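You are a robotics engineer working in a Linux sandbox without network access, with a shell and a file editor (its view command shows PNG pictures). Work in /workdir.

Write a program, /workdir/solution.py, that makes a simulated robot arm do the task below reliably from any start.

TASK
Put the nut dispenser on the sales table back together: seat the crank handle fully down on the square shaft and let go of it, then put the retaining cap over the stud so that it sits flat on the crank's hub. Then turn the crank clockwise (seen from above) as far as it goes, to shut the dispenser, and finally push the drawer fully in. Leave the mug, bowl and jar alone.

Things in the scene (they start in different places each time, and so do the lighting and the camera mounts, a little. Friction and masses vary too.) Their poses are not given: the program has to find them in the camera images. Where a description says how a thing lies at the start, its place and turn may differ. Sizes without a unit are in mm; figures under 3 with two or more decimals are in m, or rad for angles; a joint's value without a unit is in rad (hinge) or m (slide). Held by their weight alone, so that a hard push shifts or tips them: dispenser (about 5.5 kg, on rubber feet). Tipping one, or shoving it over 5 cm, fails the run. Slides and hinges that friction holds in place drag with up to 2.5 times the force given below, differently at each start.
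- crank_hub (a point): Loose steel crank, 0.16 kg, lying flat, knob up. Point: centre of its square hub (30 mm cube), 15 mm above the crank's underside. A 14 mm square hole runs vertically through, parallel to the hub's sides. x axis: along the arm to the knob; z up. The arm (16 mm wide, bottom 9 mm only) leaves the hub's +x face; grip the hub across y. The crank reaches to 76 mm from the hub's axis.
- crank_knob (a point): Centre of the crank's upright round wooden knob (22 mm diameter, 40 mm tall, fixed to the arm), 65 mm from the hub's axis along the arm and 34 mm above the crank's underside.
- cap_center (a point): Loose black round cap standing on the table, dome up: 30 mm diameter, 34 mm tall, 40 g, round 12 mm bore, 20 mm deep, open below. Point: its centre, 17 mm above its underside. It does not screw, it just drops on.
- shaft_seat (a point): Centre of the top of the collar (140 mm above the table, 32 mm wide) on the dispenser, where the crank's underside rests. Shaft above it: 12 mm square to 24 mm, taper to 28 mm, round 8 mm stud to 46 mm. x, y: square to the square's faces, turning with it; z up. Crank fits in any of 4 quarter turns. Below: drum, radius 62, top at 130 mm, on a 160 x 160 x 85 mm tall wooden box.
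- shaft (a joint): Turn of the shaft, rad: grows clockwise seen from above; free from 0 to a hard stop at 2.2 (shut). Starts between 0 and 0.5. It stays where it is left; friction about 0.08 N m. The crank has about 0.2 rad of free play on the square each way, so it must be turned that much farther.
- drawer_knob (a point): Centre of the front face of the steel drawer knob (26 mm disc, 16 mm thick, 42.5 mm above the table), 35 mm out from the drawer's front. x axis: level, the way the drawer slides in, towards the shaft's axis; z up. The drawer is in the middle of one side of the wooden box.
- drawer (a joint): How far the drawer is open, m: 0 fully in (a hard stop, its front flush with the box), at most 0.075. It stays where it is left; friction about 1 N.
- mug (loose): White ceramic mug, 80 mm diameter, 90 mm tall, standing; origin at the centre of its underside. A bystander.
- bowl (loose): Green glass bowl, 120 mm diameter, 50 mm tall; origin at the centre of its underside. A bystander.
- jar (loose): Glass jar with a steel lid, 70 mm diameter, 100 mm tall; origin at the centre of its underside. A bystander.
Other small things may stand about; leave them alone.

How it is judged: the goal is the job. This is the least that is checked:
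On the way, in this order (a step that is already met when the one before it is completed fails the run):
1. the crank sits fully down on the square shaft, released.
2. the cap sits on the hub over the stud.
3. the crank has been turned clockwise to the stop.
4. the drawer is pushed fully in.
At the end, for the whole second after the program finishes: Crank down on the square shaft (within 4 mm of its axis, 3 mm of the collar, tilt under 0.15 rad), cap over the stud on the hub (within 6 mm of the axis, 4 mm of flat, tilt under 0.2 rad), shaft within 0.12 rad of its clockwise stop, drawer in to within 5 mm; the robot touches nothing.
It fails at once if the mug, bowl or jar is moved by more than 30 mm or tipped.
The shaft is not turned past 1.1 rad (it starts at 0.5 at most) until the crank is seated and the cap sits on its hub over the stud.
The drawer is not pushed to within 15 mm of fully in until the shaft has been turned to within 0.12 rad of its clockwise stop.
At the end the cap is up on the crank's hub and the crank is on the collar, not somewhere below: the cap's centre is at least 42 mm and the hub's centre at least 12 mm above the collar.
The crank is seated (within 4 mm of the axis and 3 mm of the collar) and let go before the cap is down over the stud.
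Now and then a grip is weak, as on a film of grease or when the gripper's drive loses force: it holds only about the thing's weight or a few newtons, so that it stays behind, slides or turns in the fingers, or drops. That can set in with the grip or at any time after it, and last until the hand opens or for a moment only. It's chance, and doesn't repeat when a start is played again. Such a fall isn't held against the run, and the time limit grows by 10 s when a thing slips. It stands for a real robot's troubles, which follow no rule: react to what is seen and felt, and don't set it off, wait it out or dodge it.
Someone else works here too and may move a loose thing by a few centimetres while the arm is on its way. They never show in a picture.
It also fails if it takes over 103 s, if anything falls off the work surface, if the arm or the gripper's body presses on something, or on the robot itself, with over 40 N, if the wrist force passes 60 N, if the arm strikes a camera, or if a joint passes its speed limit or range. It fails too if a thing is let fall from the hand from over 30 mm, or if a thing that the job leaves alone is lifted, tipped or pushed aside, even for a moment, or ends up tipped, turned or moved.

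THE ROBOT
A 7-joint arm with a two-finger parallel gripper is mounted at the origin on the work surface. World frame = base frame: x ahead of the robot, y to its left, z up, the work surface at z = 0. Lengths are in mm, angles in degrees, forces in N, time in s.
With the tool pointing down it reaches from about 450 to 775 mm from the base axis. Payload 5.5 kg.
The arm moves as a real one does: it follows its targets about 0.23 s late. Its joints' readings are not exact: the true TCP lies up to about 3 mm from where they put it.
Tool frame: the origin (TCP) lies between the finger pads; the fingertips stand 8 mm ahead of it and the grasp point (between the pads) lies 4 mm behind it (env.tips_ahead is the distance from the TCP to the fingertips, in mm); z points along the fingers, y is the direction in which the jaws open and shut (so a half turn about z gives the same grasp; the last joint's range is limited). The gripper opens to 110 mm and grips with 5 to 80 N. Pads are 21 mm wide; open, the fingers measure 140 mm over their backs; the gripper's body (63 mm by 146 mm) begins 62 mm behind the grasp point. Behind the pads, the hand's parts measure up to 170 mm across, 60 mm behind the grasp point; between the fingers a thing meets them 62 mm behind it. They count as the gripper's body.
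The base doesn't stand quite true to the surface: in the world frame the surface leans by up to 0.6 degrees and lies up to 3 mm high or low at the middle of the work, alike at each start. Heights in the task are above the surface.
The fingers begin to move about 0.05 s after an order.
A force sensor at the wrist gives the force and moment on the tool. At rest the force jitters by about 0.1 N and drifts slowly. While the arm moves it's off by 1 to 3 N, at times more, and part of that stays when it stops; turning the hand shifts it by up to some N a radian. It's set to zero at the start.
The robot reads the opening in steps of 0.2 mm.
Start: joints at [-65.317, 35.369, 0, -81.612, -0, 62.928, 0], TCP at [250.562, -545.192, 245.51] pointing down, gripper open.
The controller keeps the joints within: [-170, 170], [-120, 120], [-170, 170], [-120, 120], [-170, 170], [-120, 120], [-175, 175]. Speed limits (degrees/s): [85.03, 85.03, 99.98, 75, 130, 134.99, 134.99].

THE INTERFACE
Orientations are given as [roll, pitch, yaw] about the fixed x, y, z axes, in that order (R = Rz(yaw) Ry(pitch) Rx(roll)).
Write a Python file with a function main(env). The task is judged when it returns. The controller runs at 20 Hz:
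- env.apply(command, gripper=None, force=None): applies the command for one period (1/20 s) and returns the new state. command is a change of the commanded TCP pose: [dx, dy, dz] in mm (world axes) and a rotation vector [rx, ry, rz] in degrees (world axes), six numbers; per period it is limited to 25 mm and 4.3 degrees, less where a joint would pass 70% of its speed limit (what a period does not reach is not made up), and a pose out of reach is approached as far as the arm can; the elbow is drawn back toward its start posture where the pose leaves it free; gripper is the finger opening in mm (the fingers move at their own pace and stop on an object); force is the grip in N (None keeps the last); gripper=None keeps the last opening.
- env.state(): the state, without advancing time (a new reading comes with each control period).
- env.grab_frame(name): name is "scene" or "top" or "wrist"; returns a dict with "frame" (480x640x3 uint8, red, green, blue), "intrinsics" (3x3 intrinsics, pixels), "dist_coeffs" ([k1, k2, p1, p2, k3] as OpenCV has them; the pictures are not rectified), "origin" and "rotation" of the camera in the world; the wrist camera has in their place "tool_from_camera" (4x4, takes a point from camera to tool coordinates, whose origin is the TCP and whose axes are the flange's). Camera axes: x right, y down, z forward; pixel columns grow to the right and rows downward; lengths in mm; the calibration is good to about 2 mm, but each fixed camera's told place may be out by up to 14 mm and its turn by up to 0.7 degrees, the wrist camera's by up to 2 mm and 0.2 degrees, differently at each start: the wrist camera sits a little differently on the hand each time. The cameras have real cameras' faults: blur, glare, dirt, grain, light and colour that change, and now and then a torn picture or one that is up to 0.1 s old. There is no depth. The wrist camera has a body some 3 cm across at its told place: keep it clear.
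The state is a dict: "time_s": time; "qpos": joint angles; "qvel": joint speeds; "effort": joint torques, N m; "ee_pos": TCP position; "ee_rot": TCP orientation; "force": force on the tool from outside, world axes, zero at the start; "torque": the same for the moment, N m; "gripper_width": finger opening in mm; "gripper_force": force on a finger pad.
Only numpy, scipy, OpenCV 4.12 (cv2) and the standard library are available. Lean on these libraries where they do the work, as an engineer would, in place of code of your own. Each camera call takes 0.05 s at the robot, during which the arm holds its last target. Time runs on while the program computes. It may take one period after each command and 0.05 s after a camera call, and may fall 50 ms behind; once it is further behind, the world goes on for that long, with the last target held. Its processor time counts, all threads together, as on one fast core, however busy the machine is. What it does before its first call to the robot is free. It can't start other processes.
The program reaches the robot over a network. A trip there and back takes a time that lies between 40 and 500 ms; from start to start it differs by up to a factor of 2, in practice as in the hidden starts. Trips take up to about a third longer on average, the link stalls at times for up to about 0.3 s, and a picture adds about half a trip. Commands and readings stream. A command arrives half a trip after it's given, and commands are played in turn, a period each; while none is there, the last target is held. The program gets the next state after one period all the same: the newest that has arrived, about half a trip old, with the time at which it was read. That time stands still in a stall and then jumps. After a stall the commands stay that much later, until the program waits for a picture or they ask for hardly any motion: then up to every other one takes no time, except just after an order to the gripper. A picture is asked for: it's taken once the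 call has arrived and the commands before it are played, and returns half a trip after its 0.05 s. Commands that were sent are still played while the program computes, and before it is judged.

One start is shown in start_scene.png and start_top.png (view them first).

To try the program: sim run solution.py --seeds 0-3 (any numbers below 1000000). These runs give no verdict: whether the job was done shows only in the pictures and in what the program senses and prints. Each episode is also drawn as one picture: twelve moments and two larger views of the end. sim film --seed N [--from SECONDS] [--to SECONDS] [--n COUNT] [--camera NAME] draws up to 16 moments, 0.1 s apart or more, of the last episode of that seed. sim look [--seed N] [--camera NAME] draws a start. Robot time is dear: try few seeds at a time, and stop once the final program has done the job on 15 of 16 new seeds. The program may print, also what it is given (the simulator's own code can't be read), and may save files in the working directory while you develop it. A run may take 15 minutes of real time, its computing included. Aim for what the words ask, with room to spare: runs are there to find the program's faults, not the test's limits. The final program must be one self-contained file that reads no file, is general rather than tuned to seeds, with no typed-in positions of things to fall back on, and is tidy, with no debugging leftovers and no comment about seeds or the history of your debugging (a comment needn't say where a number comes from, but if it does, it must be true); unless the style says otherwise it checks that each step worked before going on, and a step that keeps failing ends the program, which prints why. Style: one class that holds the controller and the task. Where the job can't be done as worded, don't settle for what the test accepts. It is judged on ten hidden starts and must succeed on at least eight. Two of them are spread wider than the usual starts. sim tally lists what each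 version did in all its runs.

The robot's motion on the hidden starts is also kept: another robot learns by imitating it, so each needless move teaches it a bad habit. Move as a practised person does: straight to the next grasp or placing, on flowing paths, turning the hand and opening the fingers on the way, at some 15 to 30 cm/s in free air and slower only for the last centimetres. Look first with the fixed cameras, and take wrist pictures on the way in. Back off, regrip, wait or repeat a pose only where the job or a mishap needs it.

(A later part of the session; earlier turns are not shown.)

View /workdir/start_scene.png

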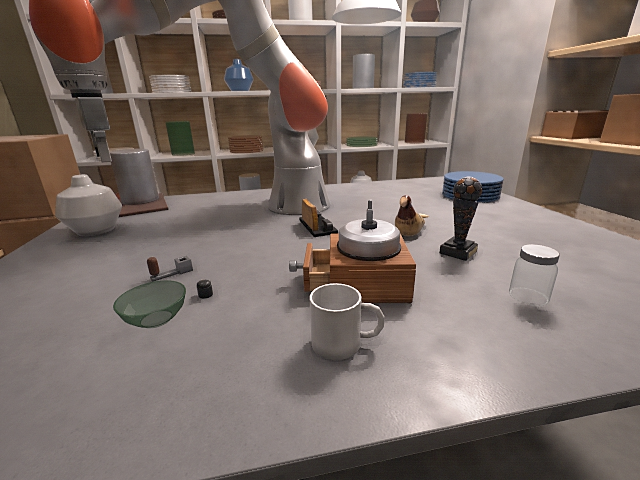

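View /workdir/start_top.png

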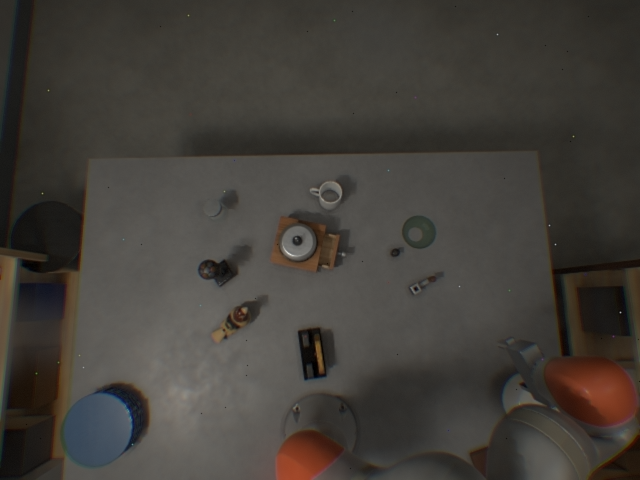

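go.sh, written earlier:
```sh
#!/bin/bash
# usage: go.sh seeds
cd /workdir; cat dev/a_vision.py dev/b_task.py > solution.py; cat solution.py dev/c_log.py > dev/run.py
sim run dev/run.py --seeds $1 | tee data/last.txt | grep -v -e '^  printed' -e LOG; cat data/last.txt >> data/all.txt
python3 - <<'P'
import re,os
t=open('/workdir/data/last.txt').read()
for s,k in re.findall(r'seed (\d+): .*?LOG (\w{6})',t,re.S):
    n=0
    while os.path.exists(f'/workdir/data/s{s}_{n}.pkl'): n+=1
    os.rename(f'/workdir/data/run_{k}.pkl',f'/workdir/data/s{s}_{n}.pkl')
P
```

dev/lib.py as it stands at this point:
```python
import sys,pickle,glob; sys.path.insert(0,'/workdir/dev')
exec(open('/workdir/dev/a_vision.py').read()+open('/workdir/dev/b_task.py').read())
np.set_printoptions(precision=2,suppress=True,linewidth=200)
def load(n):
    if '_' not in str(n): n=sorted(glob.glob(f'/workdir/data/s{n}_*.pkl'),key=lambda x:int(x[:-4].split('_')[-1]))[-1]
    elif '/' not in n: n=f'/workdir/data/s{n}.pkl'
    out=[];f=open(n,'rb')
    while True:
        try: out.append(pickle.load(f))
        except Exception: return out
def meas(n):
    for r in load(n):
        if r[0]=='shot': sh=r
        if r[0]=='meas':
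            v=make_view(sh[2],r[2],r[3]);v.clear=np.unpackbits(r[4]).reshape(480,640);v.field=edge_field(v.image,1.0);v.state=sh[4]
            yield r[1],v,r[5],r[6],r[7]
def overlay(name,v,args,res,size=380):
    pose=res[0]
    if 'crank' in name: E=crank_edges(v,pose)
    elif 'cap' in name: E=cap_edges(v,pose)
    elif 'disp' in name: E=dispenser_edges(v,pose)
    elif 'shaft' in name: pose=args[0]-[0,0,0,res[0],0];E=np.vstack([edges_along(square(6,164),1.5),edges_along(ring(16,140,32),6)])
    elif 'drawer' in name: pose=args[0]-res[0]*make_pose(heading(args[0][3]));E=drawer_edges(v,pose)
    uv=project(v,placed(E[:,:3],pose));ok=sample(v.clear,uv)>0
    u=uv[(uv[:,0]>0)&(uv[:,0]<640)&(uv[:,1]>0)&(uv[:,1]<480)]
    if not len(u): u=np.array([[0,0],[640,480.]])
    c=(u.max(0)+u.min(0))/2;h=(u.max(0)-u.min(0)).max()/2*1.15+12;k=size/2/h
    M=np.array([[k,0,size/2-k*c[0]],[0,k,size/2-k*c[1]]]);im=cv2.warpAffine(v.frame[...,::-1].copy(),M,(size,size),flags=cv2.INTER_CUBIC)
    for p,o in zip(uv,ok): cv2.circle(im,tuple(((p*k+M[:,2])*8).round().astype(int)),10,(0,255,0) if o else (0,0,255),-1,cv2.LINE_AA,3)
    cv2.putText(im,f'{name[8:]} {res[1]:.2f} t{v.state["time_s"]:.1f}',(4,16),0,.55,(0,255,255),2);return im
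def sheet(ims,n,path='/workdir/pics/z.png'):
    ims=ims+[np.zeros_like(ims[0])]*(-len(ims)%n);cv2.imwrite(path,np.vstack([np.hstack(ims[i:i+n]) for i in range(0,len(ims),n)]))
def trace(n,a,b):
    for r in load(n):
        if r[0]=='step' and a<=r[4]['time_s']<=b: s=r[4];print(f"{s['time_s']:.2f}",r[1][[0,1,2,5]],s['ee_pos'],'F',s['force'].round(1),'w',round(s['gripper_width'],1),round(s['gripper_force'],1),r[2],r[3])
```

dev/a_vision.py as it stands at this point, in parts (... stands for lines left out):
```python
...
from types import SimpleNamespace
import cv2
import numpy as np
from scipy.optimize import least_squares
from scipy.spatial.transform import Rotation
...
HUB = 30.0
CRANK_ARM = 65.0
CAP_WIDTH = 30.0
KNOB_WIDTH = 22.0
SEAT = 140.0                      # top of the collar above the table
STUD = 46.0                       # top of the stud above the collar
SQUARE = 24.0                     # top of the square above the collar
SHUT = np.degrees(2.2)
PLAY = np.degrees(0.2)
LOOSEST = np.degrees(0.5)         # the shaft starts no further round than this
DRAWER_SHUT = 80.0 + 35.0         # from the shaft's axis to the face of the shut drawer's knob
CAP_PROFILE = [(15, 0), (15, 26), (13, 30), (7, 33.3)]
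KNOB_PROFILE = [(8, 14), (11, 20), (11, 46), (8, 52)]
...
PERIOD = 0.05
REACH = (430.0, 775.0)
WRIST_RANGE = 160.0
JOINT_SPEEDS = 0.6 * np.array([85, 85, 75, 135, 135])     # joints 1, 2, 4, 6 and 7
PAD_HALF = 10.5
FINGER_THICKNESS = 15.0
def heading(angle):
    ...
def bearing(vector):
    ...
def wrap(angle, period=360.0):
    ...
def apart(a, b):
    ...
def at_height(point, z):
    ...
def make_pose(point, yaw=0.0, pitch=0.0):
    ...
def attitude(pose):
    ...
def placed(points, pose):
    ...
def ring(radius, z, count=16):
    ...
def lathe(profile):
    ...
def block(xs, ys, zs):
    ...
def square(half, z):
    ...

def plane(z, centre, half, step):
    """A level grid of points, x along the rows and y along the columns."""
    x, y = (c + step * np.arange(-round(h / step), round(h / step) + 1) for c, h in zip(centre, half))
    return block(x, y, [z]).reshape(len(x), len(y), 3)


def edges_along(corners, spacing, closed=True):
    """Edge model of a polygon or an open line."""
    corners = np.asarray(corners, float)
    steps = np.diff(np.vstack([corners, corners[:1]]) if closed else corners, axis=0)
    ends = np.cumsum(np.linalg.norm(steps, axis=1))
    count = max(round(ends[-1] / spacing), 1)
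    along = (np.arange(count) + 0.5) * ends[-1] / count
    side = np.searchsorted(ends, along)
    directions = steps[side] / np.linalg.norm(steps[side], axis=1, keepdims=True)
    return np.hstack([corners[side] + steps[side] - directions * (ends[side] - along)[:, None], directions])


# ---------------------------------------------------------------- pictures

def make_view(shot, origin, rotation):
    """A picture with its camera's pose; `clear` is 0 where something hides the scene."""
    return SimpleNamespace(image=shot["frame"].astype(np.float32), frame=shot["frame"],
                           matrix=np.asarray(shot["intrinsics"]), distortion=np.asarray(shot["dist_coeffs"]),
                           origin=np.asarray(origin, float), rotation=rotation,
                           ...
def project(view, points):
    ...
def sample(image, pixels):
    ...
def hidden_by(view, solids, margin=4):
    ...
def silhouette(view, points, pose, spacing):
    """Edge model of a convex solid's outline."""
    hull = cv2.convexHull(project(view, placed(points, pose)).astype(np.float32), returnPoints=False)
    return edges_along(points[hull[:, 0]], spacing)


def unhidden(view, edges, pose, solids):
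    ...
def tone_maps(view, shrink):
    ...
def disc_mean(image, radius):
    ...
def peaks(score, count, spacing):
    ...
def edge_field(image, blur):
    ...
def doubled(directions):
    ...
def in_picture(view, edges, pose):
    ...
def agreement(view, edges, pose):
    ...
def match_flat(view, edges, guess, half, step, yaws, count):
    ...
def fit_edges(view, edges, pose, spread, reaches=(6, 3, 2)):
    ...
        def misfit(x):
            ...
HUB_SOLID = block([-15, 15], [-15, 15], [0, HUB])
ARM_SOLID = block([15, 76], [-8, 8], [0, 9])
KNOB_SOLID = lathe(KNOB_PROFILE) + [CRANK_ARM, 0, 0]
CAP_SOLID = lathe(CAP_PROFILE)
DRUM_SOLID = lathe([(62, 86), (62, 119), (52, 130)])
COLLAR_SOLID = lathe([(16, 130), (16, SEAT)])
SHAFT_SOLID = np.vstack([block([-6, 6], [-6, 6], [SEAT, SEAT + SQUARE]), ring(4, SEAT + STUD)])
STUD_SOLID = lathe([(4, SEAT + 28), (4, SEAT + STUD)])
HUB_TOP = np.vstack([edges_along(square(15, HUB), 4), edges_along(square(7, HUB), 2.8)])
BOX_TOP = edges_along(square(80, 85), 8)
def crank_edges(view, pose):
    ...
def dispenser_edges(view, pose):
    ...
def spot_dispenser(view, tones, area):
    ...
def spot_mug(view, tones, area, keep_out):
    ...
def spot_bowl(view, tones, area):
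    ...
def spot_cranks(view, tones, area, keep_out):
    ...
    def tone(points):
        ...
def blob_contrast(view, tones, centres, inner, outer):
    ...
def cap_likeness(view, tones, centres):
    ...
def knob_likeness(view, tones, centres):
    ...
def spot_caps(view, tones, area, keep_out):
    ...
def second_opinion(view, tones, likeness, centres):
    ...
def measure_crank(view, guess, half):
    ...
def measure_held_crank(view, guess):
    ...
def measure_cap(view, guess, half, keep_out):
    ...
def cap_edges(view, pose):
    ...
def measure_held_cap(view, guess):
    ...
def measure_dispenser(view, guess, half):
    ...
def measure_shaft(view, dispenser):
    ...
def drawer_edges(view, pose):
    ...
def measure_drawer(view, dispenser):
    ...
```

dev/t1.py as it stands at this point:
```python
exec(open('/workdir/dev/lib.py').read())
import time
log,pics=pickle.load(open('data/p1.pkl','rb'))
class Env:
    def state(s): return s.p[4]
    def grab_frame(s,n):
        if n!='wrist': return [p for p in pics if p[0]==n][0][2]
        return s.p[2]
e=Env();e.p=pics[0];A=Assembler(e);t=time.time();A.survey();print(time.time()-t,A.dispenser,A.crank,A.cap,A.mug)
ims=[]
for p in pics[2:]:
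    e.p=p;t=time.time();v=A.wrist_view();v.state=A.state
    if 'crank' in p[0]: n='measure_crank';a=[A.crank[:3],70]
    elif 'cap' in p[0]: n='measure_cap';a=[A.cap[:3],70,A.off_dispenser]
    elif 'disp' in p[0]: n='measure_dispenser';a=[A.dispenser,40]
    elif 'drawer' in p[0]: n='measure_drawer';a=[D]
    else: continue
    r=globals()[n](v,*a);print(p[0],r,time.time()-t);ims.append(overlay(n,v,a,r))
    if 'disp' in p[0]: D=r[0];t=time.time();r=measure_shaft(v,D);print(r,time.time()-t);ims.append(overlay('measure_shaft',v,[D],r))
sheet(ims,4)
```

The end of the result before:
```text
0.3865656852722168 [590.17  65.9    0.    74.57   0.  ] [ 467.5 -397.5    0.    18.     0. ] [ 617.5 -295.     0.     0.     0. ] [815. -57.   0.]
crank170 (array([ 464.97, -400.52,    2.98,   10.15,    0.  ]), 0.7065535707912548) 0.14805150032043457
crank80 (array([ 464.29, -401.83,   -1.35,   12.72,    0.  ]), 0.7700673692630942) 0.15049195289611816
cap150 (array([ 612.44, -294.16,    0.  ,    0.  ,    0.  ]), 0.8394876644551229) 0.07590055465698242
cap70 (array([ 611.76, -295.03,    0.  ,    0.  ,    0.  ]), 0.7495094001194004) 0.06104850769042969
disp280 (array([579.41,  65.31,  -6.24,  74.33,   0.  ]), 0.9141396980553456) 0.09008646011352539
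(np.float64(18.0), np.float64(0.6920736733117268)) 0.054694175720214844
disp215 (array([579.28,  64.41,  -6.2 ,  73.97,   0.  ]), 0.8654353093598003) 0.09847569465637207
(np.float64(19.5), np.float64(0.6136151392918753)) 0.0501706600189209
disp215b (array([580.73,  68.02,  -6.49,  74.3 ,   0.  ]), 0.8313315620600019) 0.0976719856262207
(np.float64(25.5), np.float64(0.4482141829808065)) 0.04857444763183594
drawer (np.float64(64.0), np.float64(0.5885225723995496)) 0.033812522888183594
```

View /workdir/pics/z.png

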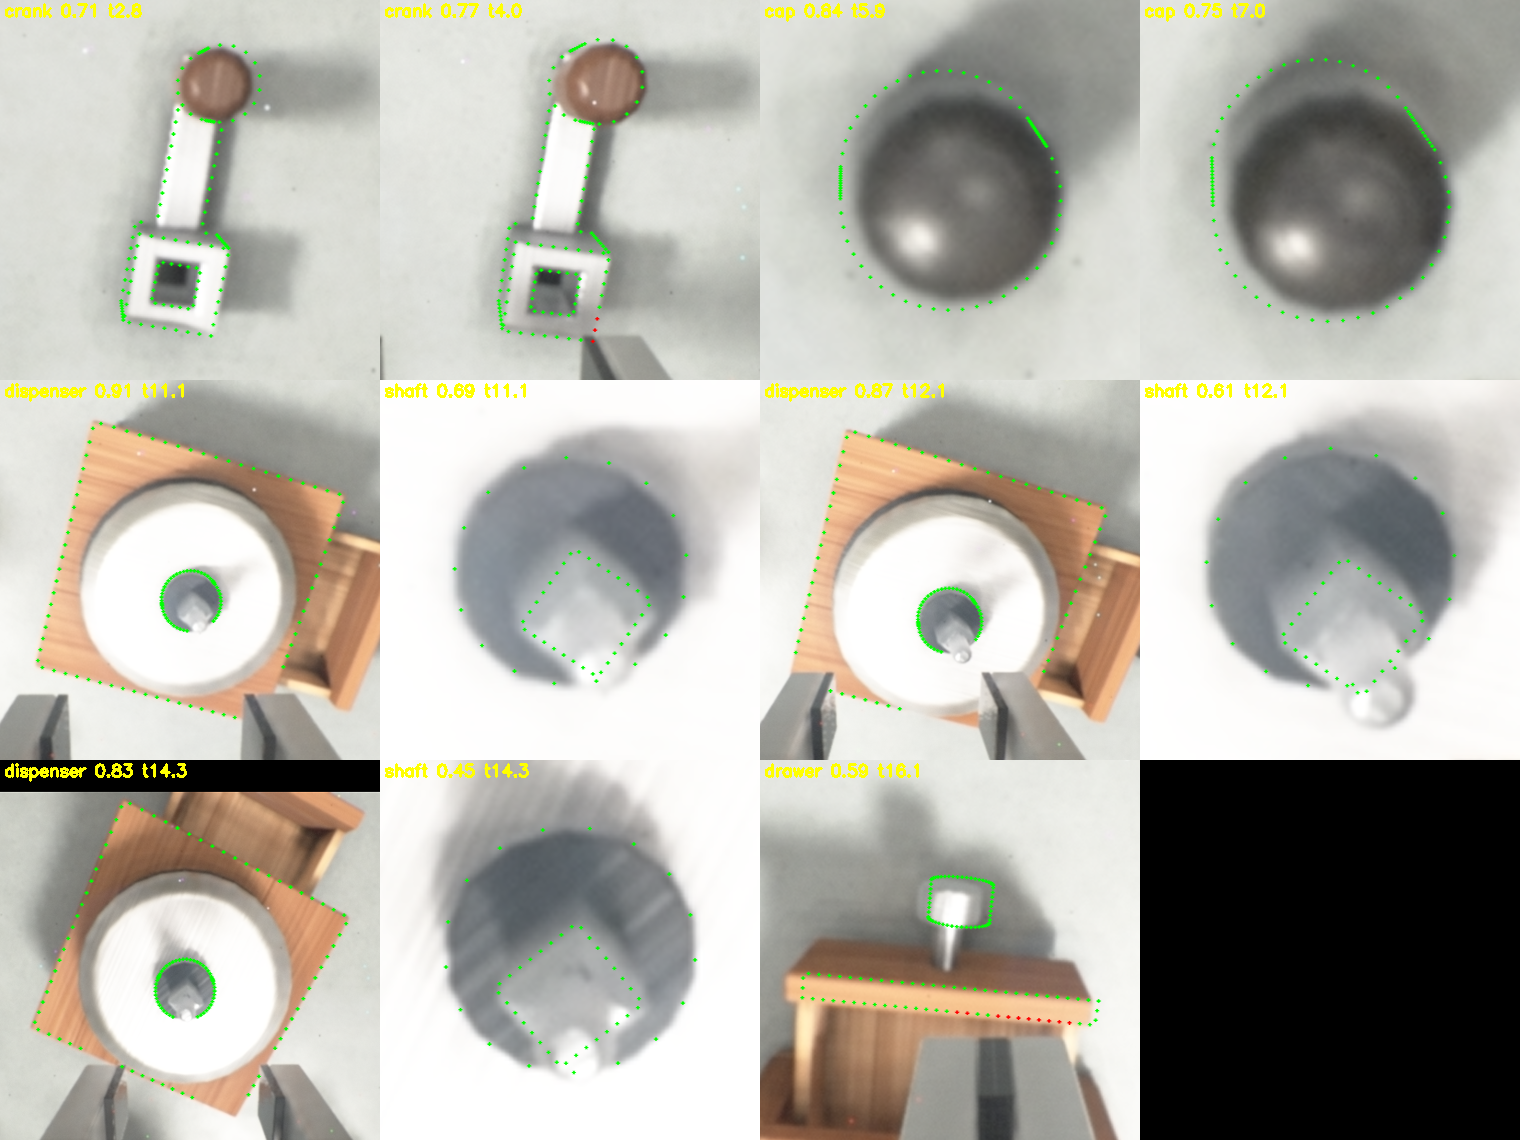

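```bash
cd /workdir; python3 - <<'E'
s=open('/workdir/dev/a_vision.py').read()
a=s.index('def edges_along');b=s.index('# ---------------------------------------------------------------- pictures')
s=s[:a]+'''def edges_along(corners, spacing, closed=True, sight=None):
    """Edge model of a polygon or an open line, evenly spaced as seen along `sight` if that is given."""
    corners = np.asarray(corners, float)
    steps = np.diff(np.vstack([corners, corners[:1]]) if closed else corners, axis=0)
    lengths = np.linalg.norm(steps if sight is None else np.cross(steps, sight), axis=1)
    ends = np.cumsum(lengths)
    count = max(round(ends[-1] / spacing), 1)
    along = (np.arange(count) + 0.5) * ends[-1] / count
    side = np.searchsorted(ends, along)
    points = corners[side] + steps[side] * (1 - (ends[side] - along) / lengths[side])[:, None]
    return np.hstack([points, steps[side] / np.linalg.norm(steps[side], axis=1, keepdims=True)])


'''+s[b:]
s=s.replace("    return edges_along(points[hull[:, 0]], spacing)","""    sight = (view.origin - pose[:3]) @ attitude(pose) - points.mean(0)
    return edges_along(points[hull[:, 0]], spacing, sight=sight / np.linalg.norm(sight))""")
open('/workdir/dev/a_vision.py','w').write(s)
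E
cat > dev/ov.py <<'E'
exec(open('/workdir/dev/lib.py').read())
ims=[];pat=sys.argv[1].split(',');size=int(sys.argv[2])
for n in sys.argv[3:]:
    for name,v,a,r,t in meas(n):
        if any(p in name for p in pat):
            im=overlay(name,v,a,r,size);cv2.putText(im,n,(4,size-6),0,.5,(255,255,0),2);ims.append(im)
            if len(sys.argv)==4: print(name,r,round(t,3))
sheet(ims,1920//size)
E
dev/go.sh 0; python3 dev/ov.py measure 380 0
```

View /workdir/pics/z.png

```text
seed 0: ran (35.77 s, 0.57 s of it while the program computed)
  peaks (forces smoothed over 0.04 s; joint_speed as a share of its limit): {'wrist_N': 23.91, 'joint_speed': 0.53}
      8.1 s  held [  -0.6     1.35  -17.33 -178.95    1.23] disp [580.58  66.2   -3.9   74.79   0.  ] turn 30.0
     10.5 s  touched True at [ 0.14  0.06 20.45]
     11.0 s  seated [ -19.06   17.87  166.21 -119.53   74.69] 0.1923446177945605
     18.5 s  held [  0.31   1.29 -17.32   0.     0.  ] disp [ 0.3   1.13 -0.44 -0.28  0.  ] 0.7292557043880503
     20.0 s  touched True at [ 0.13 -0.   10.74]
     20.4 s  cap [ -3.86  -1.22 167.95  60.75   0.  ] 0.592270614353093
     26.8 s  stop True at 115.3 expected 107.5
     33.0 s  drawer 60.0 0.3708764522159071 True at -2.5
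     34.4 s  (np.float64(45.0), np.float64(0.27637995208956023))
     34.4 s  done
seed 0 drawn, picture: /workdir/pics/film_29_0.png
1 run
measure_crank (array([ 466.32, -399.92,   -2.06,   13.22,    0.  ]), 0.8691218012675418) 0.106
measure_crank (array([ 460.97, -401.42,   -8.09,   10.74,    0.  ]), 0.5894474726101439) 0.104
measure_held_crank (array([540.67,  48.83, 202.51, -28.68,   1.23]), 0.7536599619084781) 0.024
measure_dispenser (array([580.58,  66.2 ,  -3.9 ,  74.79,   0.  ]), 0.7941296802888443) 0.072
measure_shaft (np.float64(30.0), np.float64(0.5193878178694867)) 0.052
measure_held_crank (array([561.53,  84.07, 162.31, -44.75,  74.69]), 0.1923446177945605) 0.155
measure_cap (array([ 611.12, -300.15,   -8.09,    0.  ,    0.  ]), 0.809081785005347) 0.044
measure_cap (array([ 609.68, -292.79,   -8.09,    0.  ,    0.  ]), 0.7588232288631062) 0.032
measure_held_cap (array([579.42,  65.49, 208.75, 135.26,   0.  ]), 0.5517982748170982) 0.032
measure_dispenser (array([580.88,  67.33,  -4.34,  74.51,   0.  ]), 0.7292557043880503) 0.043
measure_held_cap (array([577.02,  66.11, 163.61, 135.25,   0.  ]), 0.592270614353093) 0.028
measure_drawer (np.float64(60.0), np.float64(0.3708764522159071)) 0.008
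measure_drawer (np.float64(45.0), np.float64(0.27637995208956023)) 0.008
```

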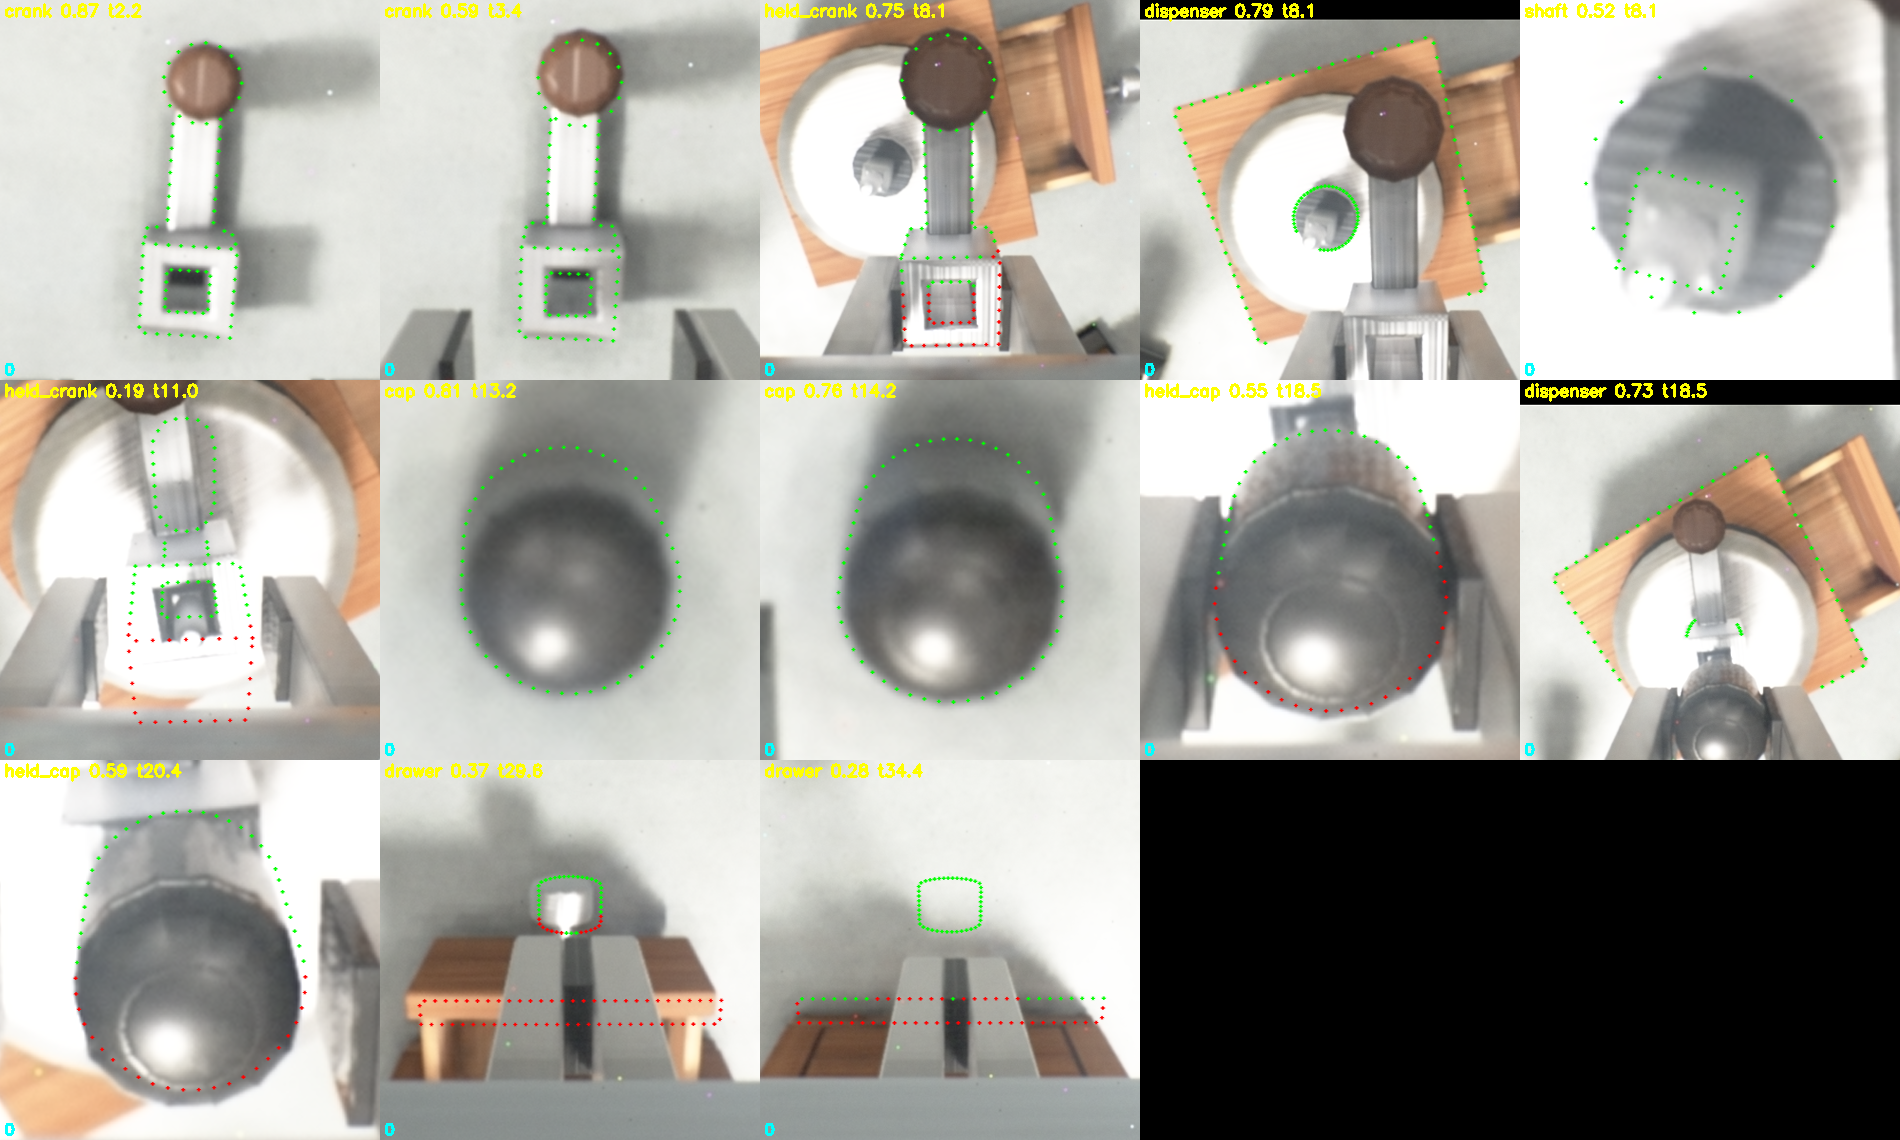

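```bash
cd /workdir; python3 - <<'E'
exec(open('/workdir/dev/lib.py').read())
trace(0,3.4,4.9);print();trace(0,9.9,11);print();trace(0,19.6,20.3);print();trace(0,21,22.4);print();trace(0,25.2,27.2);print();trace(0,32.3,33.6)
E
```

View /workdir/pics/film_29_0.png

```text
3.48 [-0.25 -0.07 -1.17 -0.12] [ 466.31 -399.89   75.24] F [-1.5 -0.7  0. ] w 47.9 0.0 48 30
3.52 [-0.75 -0.21 -3.49 -0.34] [ 466.31 -399.9    75.16] F [-1.6 -0.7 -0.1] w 47.9 0.0 48 30
3.58 [-1.24 -0.35 -5.82 -0.57] [ 466.29 -399.87   75.08] F [-1.6 -0.7  0.1] w 47.9 0.0 48 30
3.62 [-1.33 -0.37 -6.87 -0.61] [ 466.29 -399.94   74.98] F [-1.6 -0.7  0.1] w 47.9 0.0 48 30
3.67 [-0.89 -0.25 -6.94 -0.41] [ 466.22 -399.94   74.51] F [-1.7 -0.7  0.7] w 47.9 0.0 48 30
3.73 [-0.55 -0.15 -6.98 -0.25] [ 466.01 -400.04   73.24] F [-1.8 -0.7  1.2] w 47.9 0.0 48 30
3.77 [-0.28 -0.08 -7.   -0.13] [ 465.55 -400.23   70.83] F [-1.1 -1.   1.5] w 47.9 0.0 48 30
3.83 [-0.07 -0.02 -7.01 -0.03] [ 464.86 -400.44   67.23] F [-0.6 -0.9  1.2] w 47.9 0.0 48 30
3.88 [ 0.   -0.   -7.01  0.  ] [ 464.12 -400.68   62.66] F [-1.  -0.3  1. ] w 47.9 0.0 48 30
3.90 [-0.    0.   -5.99 -0.  ] [ 463.73 -400.79   60.08] F [-1.3 -1.1 -0.1] w 47.9 0.0 48 30
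3.96 [ 0.   0.  -3.6  0. ] [ 462.98 -400.96   53.47] F [-1.8 -0.2  0.1] w 47.9 0.0 48 30
4.02 [ 0.    0.   -1.21  0.  ] [ 462.33 -401.21   46.3 ] F [-1.9  0.   0.7] w 47.9 0.0 48 30
4.08 [0. 0. 0. 0.] [ 461.88 -401.26   38.88] F [-1.1 -1.1  0.5] w 47.9 0.0 48 30
4.12 [0. 0. 0. 0.] [ 461.69 -401.34   33.83] F [-1.1 -1.4 -0.2] w 47.9 0.0 48 30
4.17 [0. 0. 0. 0.] [ 461.48 -401.35   27.35] F [-1.5 -1.3 -0.8] w 47.9 0.0 48 30
4.22 [0. 0. 0. 0.] [ 461.24 -401.34   22.77] F [-1.3 -1.3 -0.8] w 47.9 0.0 48 30
4.27 [0. 0. 0. 0.] [ 461.15 -401.33   19.87] F [-1.2 -1.2 -0.8] w 47.9 0.0 48 30
4.33 [0. 0. 0. 0.] [ 461.08 -401.31   16.97] F [-1.8 -0.6 -0.8] w 47.9 0.0 48 30
4.38 [0. 0. 0. 0.] [ 461.01 -401.36   15.3 ] F [-1.9 -0.3 -0.6] w 47.9 0.0 48 30
4.41 [0. 0. 0. 0.] [ 460.97 -401.32   14.44] F [-1.8 -0.3 -0.4] w 47.9 0.0 48 30
4.47 [0. 0. 0. 0.] [ 460.98 -401.38   13.4 ] F [-1.3 -0.4 -0.5] w 47.9 0.0 48 30
4.51 [0. 0. 0. 0.] [ 460.97 -401.37   13.05] F [-1.4 -0.7 -0.3] w 47.9 0.0 0 30
4.58 [0. 0. 0. 0.] [ 460.96 -401.35   12.52] F [-1.5 -0.6 -0.1] w 47.9 0.0 0 30
4.61 [0. 0. 0. 0.] [ 460.96 -401.38   12.38] F [-1.5 -0.6 -0. ] w 47.9 0.0 0 30
4.67 [0. 0. 0. 0.] [ 460.93 -401.39   12.18] F [-1.5 -0.9 -0.1] w 43.2 0.0 0 30
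4.72 [0. 0. 0. 0.] [ 460.94 -401.43   12.08] F [-2.1 -0.2  2.7] w 30.0 29.8 0 30
4.77 [0. 0. 0. 0.] [ 460.96 -401.43   12.09] F [-2.5  0.2  3.9] w 30.0 29.8 0 30
4.83 [0.   0.   2.35 0.  ] [ 460.93 -401.42   12.07] F [-2.9  0.5  5. ] w 30.0 29.8 0 30
4.88 [-0.   0.   3.3  0. ] [ 460.95 -401.43   12.07] F [-2.8  0.3  5.4] w 30.0 29.8 0 30

9.92 [ 0.    0.   -1.72  0.  ] [581.08  67.61 192.34] F [-0.6  0.3 -1.7] w 30.2 11.9 0 12
9.97 [ 0.    0.   -1.72  0.  ] [581.06  67.61 190.38] F [-1.1  0.2 -1.6] w 30.2 11.9 0 12
10.01 [ 0.    0.   -1.72  0.  ] [581.1   67.56 189.29] F [-0.9  0.4 -2. ] w 30.2 11.9 0 12
10.07 [ 0.    0.   -1.72  0.  ] [581.08  67.56 187.07] F [-0.5  0.5 -1.7] w 30.2 11.9 0 12
10.12 [ 0.    0.   -1.72  0.  ] [581.08  67.58 185.65] F [-0.   0.1 -1.9] w 30.2 11.9 0 12
10.18 [ 0.    0.   -1.72  0.  ] [581.09  67.57 183.66] F [-0.5  0.5 -1.5] w 30.2 11.9 0 12
10.22 [ 0.    0.   -1.72  0.  ] [581.09  67.58 182.21] F [-0.9  0.3 -1.7] w 30.2 11.9 0 12
10.26 [ 0.    0.   -1.72  0.  ] [581.11  67.56 180.81] F [-1.   0.2 -1.9] w 30.2 11.9 0 12
10.32 [ 0.    0.   -1.72  0.  ] [581.08  67.6  178.77] F [-0.7 -0.2 -1.3] w 30.2 11.9 0 12
10.38 [ 0.    0.   -1.72  0.  ] [580.99  67.69 176.79] F [-3.7  2.9  2. ] w 30.2 11.9 0 12
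10.43 [ 0.    0.   -1.72  0.  ] [580.97  67.79 175.2 ] F [-4.1  0.6 17. ] w 30.0 11.9 0 12
10.47 [ 0.    0.   12.63  0.  ] [581.29  67.63 173.88] F [-3.6 -2.6 23.1] w 30.0 12.0 0 12
10.53 [0. 0. 0. 0.] [581.51  67.43 172.38] F [-3.1 -4.5 24.9] w 30.0 12.0 42 12
10.57 [0. 0. 0. 0.] [581.2   67.51 170.37] F [-6.5  1.3  0.6] w 30.0 12.0 42 12
10.61 [0. 0. 0. 0.] [580.85  67.61 168.89] F [-6.6  2.   0.1] w 30.0 12.0 42 12
10.68 [0. 0. 0. 0.] [580.58  67.74 167.68] F [-0.5  0.3 -2.9] w 30.5 0.0 42 12
10.72 [0. 0. 0. 0.] [580.93  67.6  168.93] F [ 0.1 -0.3  0.1] w 37.6 0.0 42 12

19.62 [ 0.    0.   -1.49  0.  ] [581.99  68.02 202.11] F [-0.4  0.4 -0.1] w 30.5 8.0 0 8
19.68 [ 0.    0.   -1.49  0.  ] [582.03  68.06 201.27] F [-0.6  0.3 -0.4] w 30.5 8.0 0 8
19.73 [ 0.    0.   -1.49  0.  ] [581.98  68.04 200.14] F [-0.8  0.2 -0. ] w 30.5 8.0 0 8
19.77 [ 0.    0.   -1.49  0.  ] [582.03  68.05 198.99] F [-0.5  0.1 -0.2] w 30.5 8.0 0 8
19.80 [ 0.    0.   -1.49  0.  ] [581.97  68.04 198.3 ] F [-0.7  0.3 -0.3] w 30.5 8.0 0 8
19.87 [ 0.    0.   -1.49  0.  ] [581.98  68.07 196.53] F [-0.8 -0.4 -0.6] w 30.5 8.0 0 8
19.92 [ 0.    0.   -0.33  0.  ] [582.    68.02 195.16] F [-0.5 -0.6  4.9] w 30.5 8.0 0 8
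19.98 [0.   0.   0.33 0.  ] [582.14  68.03 193.72] F [-1.2 -2.4 12.8] w 30.5 8.0 0 8
20.02 [0. 0. 0. 0.] [582.05  67.98 192.52] F [-7.   1.3  2.4] w 30.5 8.0 44 8
20.07 [0. 0. 0. 0.] [581.58  68.14 190.6 ] F [-7.6  1.7  1.3] w 30.5 8.0 44 8
20.12 [0. 0. 0. 0.] [581.43  68.14 189.37] F [-8.8  1.2  2.6] w 30.5 8.0 44 8
20.15 [0. 0. 0. 0.] [581.59  68.12 188.93] F [-1.6 -0.4  0.1] w 33.4 0.0 44 8
20.21 [0. 0. 0. 0.] [581.93  68.05 188.24] F [-0.5  0.1  0.1] w 41.0 0.0 44 8

21.03 [ 0.86 -0.85 -0.46  0.  ] [603.11  46.18 184.11] F [-1.3  0.4  0.1] w 43.9 0.0 44 8
21.09 [0. 0. 0. 0.] [608.39  40.85 182.26] F [ 0.4 -0.   0.1] w 43.9 0.0 44 8
21.14 [0. 0. 0. 0.] [612.74  36.42 180.48] F [0.  0.5 0.2] w 43.9 0.0 44 8
21.19 [0. 0. 0. 0.] [616.64  32.41 178.78] F [ 0.6 -0.7  0.6] w 43.9 0.0 44 8
21.24 [0. 0. 0. 0.] [619.71  29.19 177.26] F [ 1.  -0.8 -0.1] w 43.9 0.0 44 8
21.29 [0. 0. 0. 0.] [621.94  26.8  176.07] F [ 0.1  0.1 -0.5] w 43.9 0.0 44 8
21.33 [0. 0. 0. 0.] [623.38  25.35 175.43] F [ 0.3 -0.2 -0.2] w 43.9 0.0 44 8
21.39 [0. 0. 0. 0.] [624.71  23.93 174.72] F [-0.4  0.  -0.1] w 43.9 0.0 44 8
21.43 [0. 0. 0. 0.] [625.25  23.37 174.49] F [-0.1  0.2 -0.1] w 43.9 0.0 44 8
21.49 [0. 0. 0. 0.] [626.02  22.61 174.12] F [-0.6  0.2 -0.2] w 43.9 0.0 0 10
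21.54 [0. 0. 0. 0.] [626.35  22.25 173.96] F [-0.6  0.3  0. ] w 43.9 0.0 0 10
21.59 [0. 0. 0. 0.] [626.54  22.09 173.84] F [-0.5  0.2 -0.2] w 43.9 0.0 0 10
21.63 [0. 0. 0. 0.] [626.71  21.89 173.79] F [-0.4  0.2 -0.2] w 37.2 0.0 0 10
21.69 [0. 0. 0. 0.] [626.84  21.77 173.75] F [-0.7  0.4 -0.2] w 21.7 10.0 0 10
21.73 [0. 0. 0. 0.] [626.87  21.76 173.7 ] F [-0.8  0.6 -0.3] w 21.7 10.0 0 10
21.77 [-0.7  -0.7   0.   -0.87] [626.89  21.7  173.7 ] F [-0.7  0.7 -0.1] w 21.7 10.0 0 10
21.82 [-2.09 -1.96  0.   -2.52] [626.95  21.68 173.66] F [-0.7  0.6 -0.2] w 21.7 10.0 0 10
21.89 [-3.35 -2.81  0.   -3.85] [626.97  21.63 173.66] F [-0.9  0.6 -0.2] w 21.7 10.0 0 10
21.93 [-3.63 -2.64  0.   -3.96] [626.99  21.69 173.66] F [-0.6  0.8  0.2] w 21.7 10.0 0 10
21.98 [-3.8  -2.38  0.   -3.96] [626.78  21.49 173.6 ] F [-0.5  0.8  0.1] w 21.7 10.0 0 10
22.04 [-3.96 -2.12  0.   -3.96] [626.12  20.83 173.65] F [0.1 0.7 0.7] w 21.7 10.0 0 10
22.08 [-4.1  -1.84  0.   -3.96] [625.07  19.9  173.6 ] F [ 0.9 -0.3  1. ] w 21.7 10.0 0 10
22.14 [-4.21 -1.55  0.   -3.96] [623.05  18.11 173.63] F [ 2.4 -1.4  1.2] w 21.7 10.0 0 10
22.15 [-4.31 -1.25  0.   -3.96] [622.76  17.82 173.67] F [ 2.2 -2.   0.9] w 21.7 10.0 0 10
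22.15 [-4.39 -0.95  0.   -3.96] [622.76  17.82 173.67] F [ 2.2 -2.   0.9] w 21.7 10.0 0 10
22.15 [-4.44 -0.65  0.   -3.96] [622.76  17.82 173.67] F [ 2.2 -2.   0.9] w 21.7 10.0 0 10
22.15 [-4.45 -0.34  0.   -3.94] [622.76  17.82 173.67] F [ 2.2 -2.   0.9] w 21.7 10.0 0 10
22.39 [-4.43 -0.03  0.   -3.91] [609.     8.91 173.8 ] F [ 4.6 -3.7  1. ] w 21.7 10.0 0 10

25.23 [-0.18  0.36  0.   -0.35] [525.53  35.45 173.88] F [17.1  2.9 -7.5] w 21.7 10.0 0 10
25.28 [-0.17  0.36  0.   -0.35] [525.3   35.77 173.83] F [16.9  3.1 -7.5] w 21.7 10.0 0 10
25.34 [-0.17  0.36  0.   -0.35] [525.12  36.17 173.86] F [16.6  3.3 -7.7] w 21.7 10.0 0 10
25.38 [-0.17  0.36  0.   -0.35] [524.97  36.39 173.85] F [17.   3.3 -7.6] w 21.7 10.0 0 10
25.44 [-0.17  0.36  0.   -0.35] [524.75  36.88 173.85] F [17.3  3.3 -7.9] w 21.7 10.0 0 10
25.49 [-0.16  0.36  0.   -0.35] [524.58  37.18 173.87] F [17.7  3.4 -7.7] w 21.7 10.0 0 10
25.54 [-0.16  0.36  0.   -0.35] [524.37  37.54 173.86] F [17.6  3.  -7.9] w 21.7 10.0 0 10
25.57 [-0.16  0.36  0.   -0.35] [524.29  37.8  173.89] F [17.8  2.9 -7.9] w 21.7 10.0 0 10
25.62 [-0.16  0.37  0.   -0.35] [524.11  38.18 173.87] F [17.6  2.8 -7.9] w 21.7 10.0 0 10
25.69 [-0.16  0.37  0.   -0.35] [523.91  38.61 173.87] F [17.3  2.9 -7.6] w 21.7 10.0 0 10
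25.73 [-0.15  0.37  0.   -0.35] [523.74  38.86 173.86] F [17.3  3.1 -7.5] w 21.7 10.0 0 10
25.78 [-0.15  0.37  0.   -0.35] [523.6   39.26 173.89] F [18.   3.1 -7.9] w 21.7 10.0 0 10
25.78 [-0.15  0.37  0.   -0.35] [523.6   39.26 173.89] F [18.   3.1 -7.9] w 21.7 10.0 0 10
25.78 [-0.15  0.37  0.   -0.35] [523.6   39.26 173.89] F [18.   3.1 -7.9] w 21.7 10.0 0 10
25.78 [0. 0. 0. 0.] [523.6   39.26 173.89] F [18.   3.1 -7.9] w 21.7 10.0 0 10
25.99 [0. 0. 0. 0.] [522.93  40.72 173.9 ] F [18.2  1.9 -7.6] w 21.7 10.0 0 10
26.04 [-0.14  0.37  0.   -0.35] [522.79  41.05 173.9 ] F [18.6  1.3 -7.6] w 21.7 10.0 0 10
26.09 [-0.14  0.37  0.   -0.35] [522.65  41.38 173.93] F [18.8  1.2 -7.5] w 21.7 10.0 0 10
26.14 [-0.14  0.37  0.   -0.35] [522.49  41.79 173.93] F [19.4  0.9 -8. ] w 21.7 10.0 0 10
26.19 [-0.14  0.37  0.   -0.35] [522.34  42.13 173.91] F [18.8  0.7 -8.1] w 21.7 10.0 0 10
26.24 [-0.13  0.37  0.   -0.35] [522.18  42.45 173.89] F [19.   0.5 -7.5] w 21.7 10.0 0 10
26.28 [-0.13  0.37  0.   -0.35] [522.13  42.72 173.94] F [19.2  0.7 -7.8] w 21.7 10.0 0 10
26.34 [-0.13  0.38  0.   -0.35] [521.97  43.07 173.9 ] F [19.5 -0.1 -7.9] w 21.7 10.0 0 10
26.39 [-0.13  0.38  0.   -0.35] [521.88  43.26 173.92] F [19.8 -0.4 -7.7] w 21.7 10.0 0 10
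26.43 [-0.13  0.38  0.   -0.35] [521.85  43.43 173.95] F [19.8 -0.4 -7.9] w 21.7 10.0 0 10
26.49 [-0.12  0.38  0.   -0.35] [521.71  43.76 173.94] F [19.9 -0.3 -7.6] w 21.7 10.0 0 10
26.54 [-0.12  0.38  0.   -0.35] [521.62  44.08 173.95] F [20.1 -0.4 -8. ] w 21.7 10.0 0 10
26.59 [-0.12  0.38  0.   -0.35] [521.5   44.35 173.93] F [19.8 -0.8 -7.6] w 21.7 10.0 0 10
26.64 [-0.12  0.38  0.   -0.35] [521.37  44.67 173.94] F [20.1 -0.7 -7.9] w 21.7 10.0 0 10
26.68 [-0.11  0.38  0.   -0.35] [521.32  44.9  173.96] F [20.2 -0.7 -8. ] w 21.7 10.0 0 10
26.74 [-0.11  0.38  0.   -0.35] [521.15  45.37 173.93] F [20.3 -1.5 -8.1] w 21.7 10.0 0 10
26.78 [ 1.41 -4.31  0.    4.  ] [521.04  45.63 173.96] F [20.5 -1.8 -8.1] w 21.7 10.0 0 10
26.84 [0. 0. 0. 0.] [520.93  46.06 173.96] F [20.1 -1.6 -8. ] w 21.7 10.0 34 10
26.87 [0. 0. 0. 0.] [520.86  46.23 173.95] F [20.3 -1.8 -8.1] w 21.7 10.0 34 10
26.92 [0. 0. 0. 0.] [520.79  46.54 173.99] F [20.9 -2.  -8.2] w 21.7 10.0 34 10
26.92 [0. 0. 0. 0.] [520.79  46.54 173.99] F [20.9 -2.  -8.2] w 21.7 10.0 34 10
26.92 [0. 0. 0. 0.] [520.79  46.54 173.99] F [20.9 -2.  -8.2] w 21.7 10.0 34 10
26.92 [0. 0. 0. 0.] [520.79  46.54 173.99] F [20.9 -2.  -8.2] w 21.7 10.0 34 10
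27.13 [0. 0. 0. 0.] [520.29  48.   173.95] F [21.2 -2.5 -8.1] w 21.7 10.0 34 10
27.19 [0. 0. 0. 0.] [519.65  47.54 173.83] F [ 1.6 -2.4  0.2] w 27.6 0.8 34 10

32.33 [0.05 0.19 0.   0.  ] [546.2  -57.83  40.68] F [ 0.2 -1.9  1.6] w 0.4 0.7 0 10
32.38 [0.05 0.19 0.   0.  ] [546.23 -57.65  40.68] F [ 0.2 -1.8  1.8] w 0.4 0.7 0 10
32.42 [0.05 0.19 0.   0.  ] [546.31 -57.57  40.7 ] F [ 0.1 -1.7  1.9] w 0.4 0.7 0 10
32.45 [0.05 0.19 0.   0.  ] [546.31 -57.46  40.69] F [ 0.2 -1.7  1.7] w 0.4 0.7 0 10
32.50 [0.05 0.19 0.   0.  ] [546.33 -57.3   40.68] F [ 0.2 -1.4  1.9] w 0.4 0.7 0 10
32.58 [0.05 0.19 0.   0.  ] [546.43 -57.01  40.69] F [ 0.2 -1.8  1.9] w 0.4 0.7 0 10
32.62 [0.05 0.19 0.   0.  ] [546.45 -56.81  40.69] F [ 0.2 -1.9  1.8] w 0.4 0.7 0 10
32.67 [0.05 0.19 0.   0.  ] [546.53 -56.64  40.69] F [ 0.1 -1.9  1.8] w 0.4 0.7 0 10
32.71 [0.05 0.19 0.   0.  ] [546.57 -56.48  40.68] F [ 0.2 -1.8  1.8] w 0.4 0.7 0 10
32.77 [0.05 0.19 0.   0.  ] [546.62 -56.28  40.69] F [ 0.2 -1.8  2. ] w 0.4 0.7 0 10
32.83 [0.05 0.19 0.   0.  ] [546.67 -56.16  40.7 ] F [-0.8 -4.7  2.9] w 0.4 2.2 0 10
32.88 [0.05 0.19 0.   0.  ] [546.66 -56.1   40.67] F [-1.4 -6.6  3.1] w 0.4 3.2 0 10
32.92 [0.05 0.19 0.   0.  ] [546.67 -56.04  40.65] F [-2.1 -8.5  3.7] w 0.4 4.2 0 10
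32.98 [0.05 0.19 0.   0.  ] [546.73 -56.01  40.71] F [ -2.7 -10.4   4.2] w 0.4 5.2 0 10
33.00 [-0.62 -2.25  0.    0.  ] [546.73 -55.99  40.71] F [ -3.  -11.4   4.5] w 0.4 5.8 0 10
33.07 [-0.33 -1.19  0.    0.  ] [546.7  -55.93  40.69] F [ -3.8 -14.    5. ] w 0.4 7.1 0 10
33.12 [-0.98 -3.53  0.    0.  ] [546.75 -55.86  40.7 ] F [ -4.6 -16.1   5.5] w 0.4 8.3 0 10
33.17 [-1.26 -4.54  3.03  0.  ] [546.75 -55.81  40.7 ] F [ -5.  -18.2   6.1] w 0.4 9.4 0 10
33.23 [-0.59 -2.12  6.71  0.  ] [546.74 -55.81  40.69] F [ -5.6 -20.2   6.6] w 0.4 10.4 0 10
33.27 [-0.35 -1.25  6.96  0.  ] [546.74 -55.81  40.69] F [ -5.3 -19.1   6.3] w 0.4 9.9 0 10
33.32 [-0.24 -0.87  7.02 -0.  ] [546.72 -55.99  40.68] F [ -4.1 -15.4   5.5] w 0.4 7.9 0 10
33.38 [-0.18 -0.65  7.05  0.  ] [546.65 -56.24  40.68] F [-0.5 -3.8  2.5] w 0.4 1.9 0 10
33.42 [-0.14 -0.51  7.06 -0.  ] [546.52 -56.73  40.76] F [ 1.   0.7 -0.3] w 0.4 0.0 0 10
33.48 [-0.13 -0.49  7.06  0.  ] [545.88 -58.66  41.61] F [ 0.8  0.5 -1.1] w 0.4 0.0 0 10
33.52 [-0.13 -0.49  7.06  0.  ] [545.24 -60.93  43.68] F [ 0.2 -0.4 -1. ] w 0.4 0.0 0 10
33.57 [-0.13 -0.49  7.06  0.  ] [544.73 -62.73  46.37] F [ 1.  -0.9 -1. ] w 0.4 0.0 0 10
```

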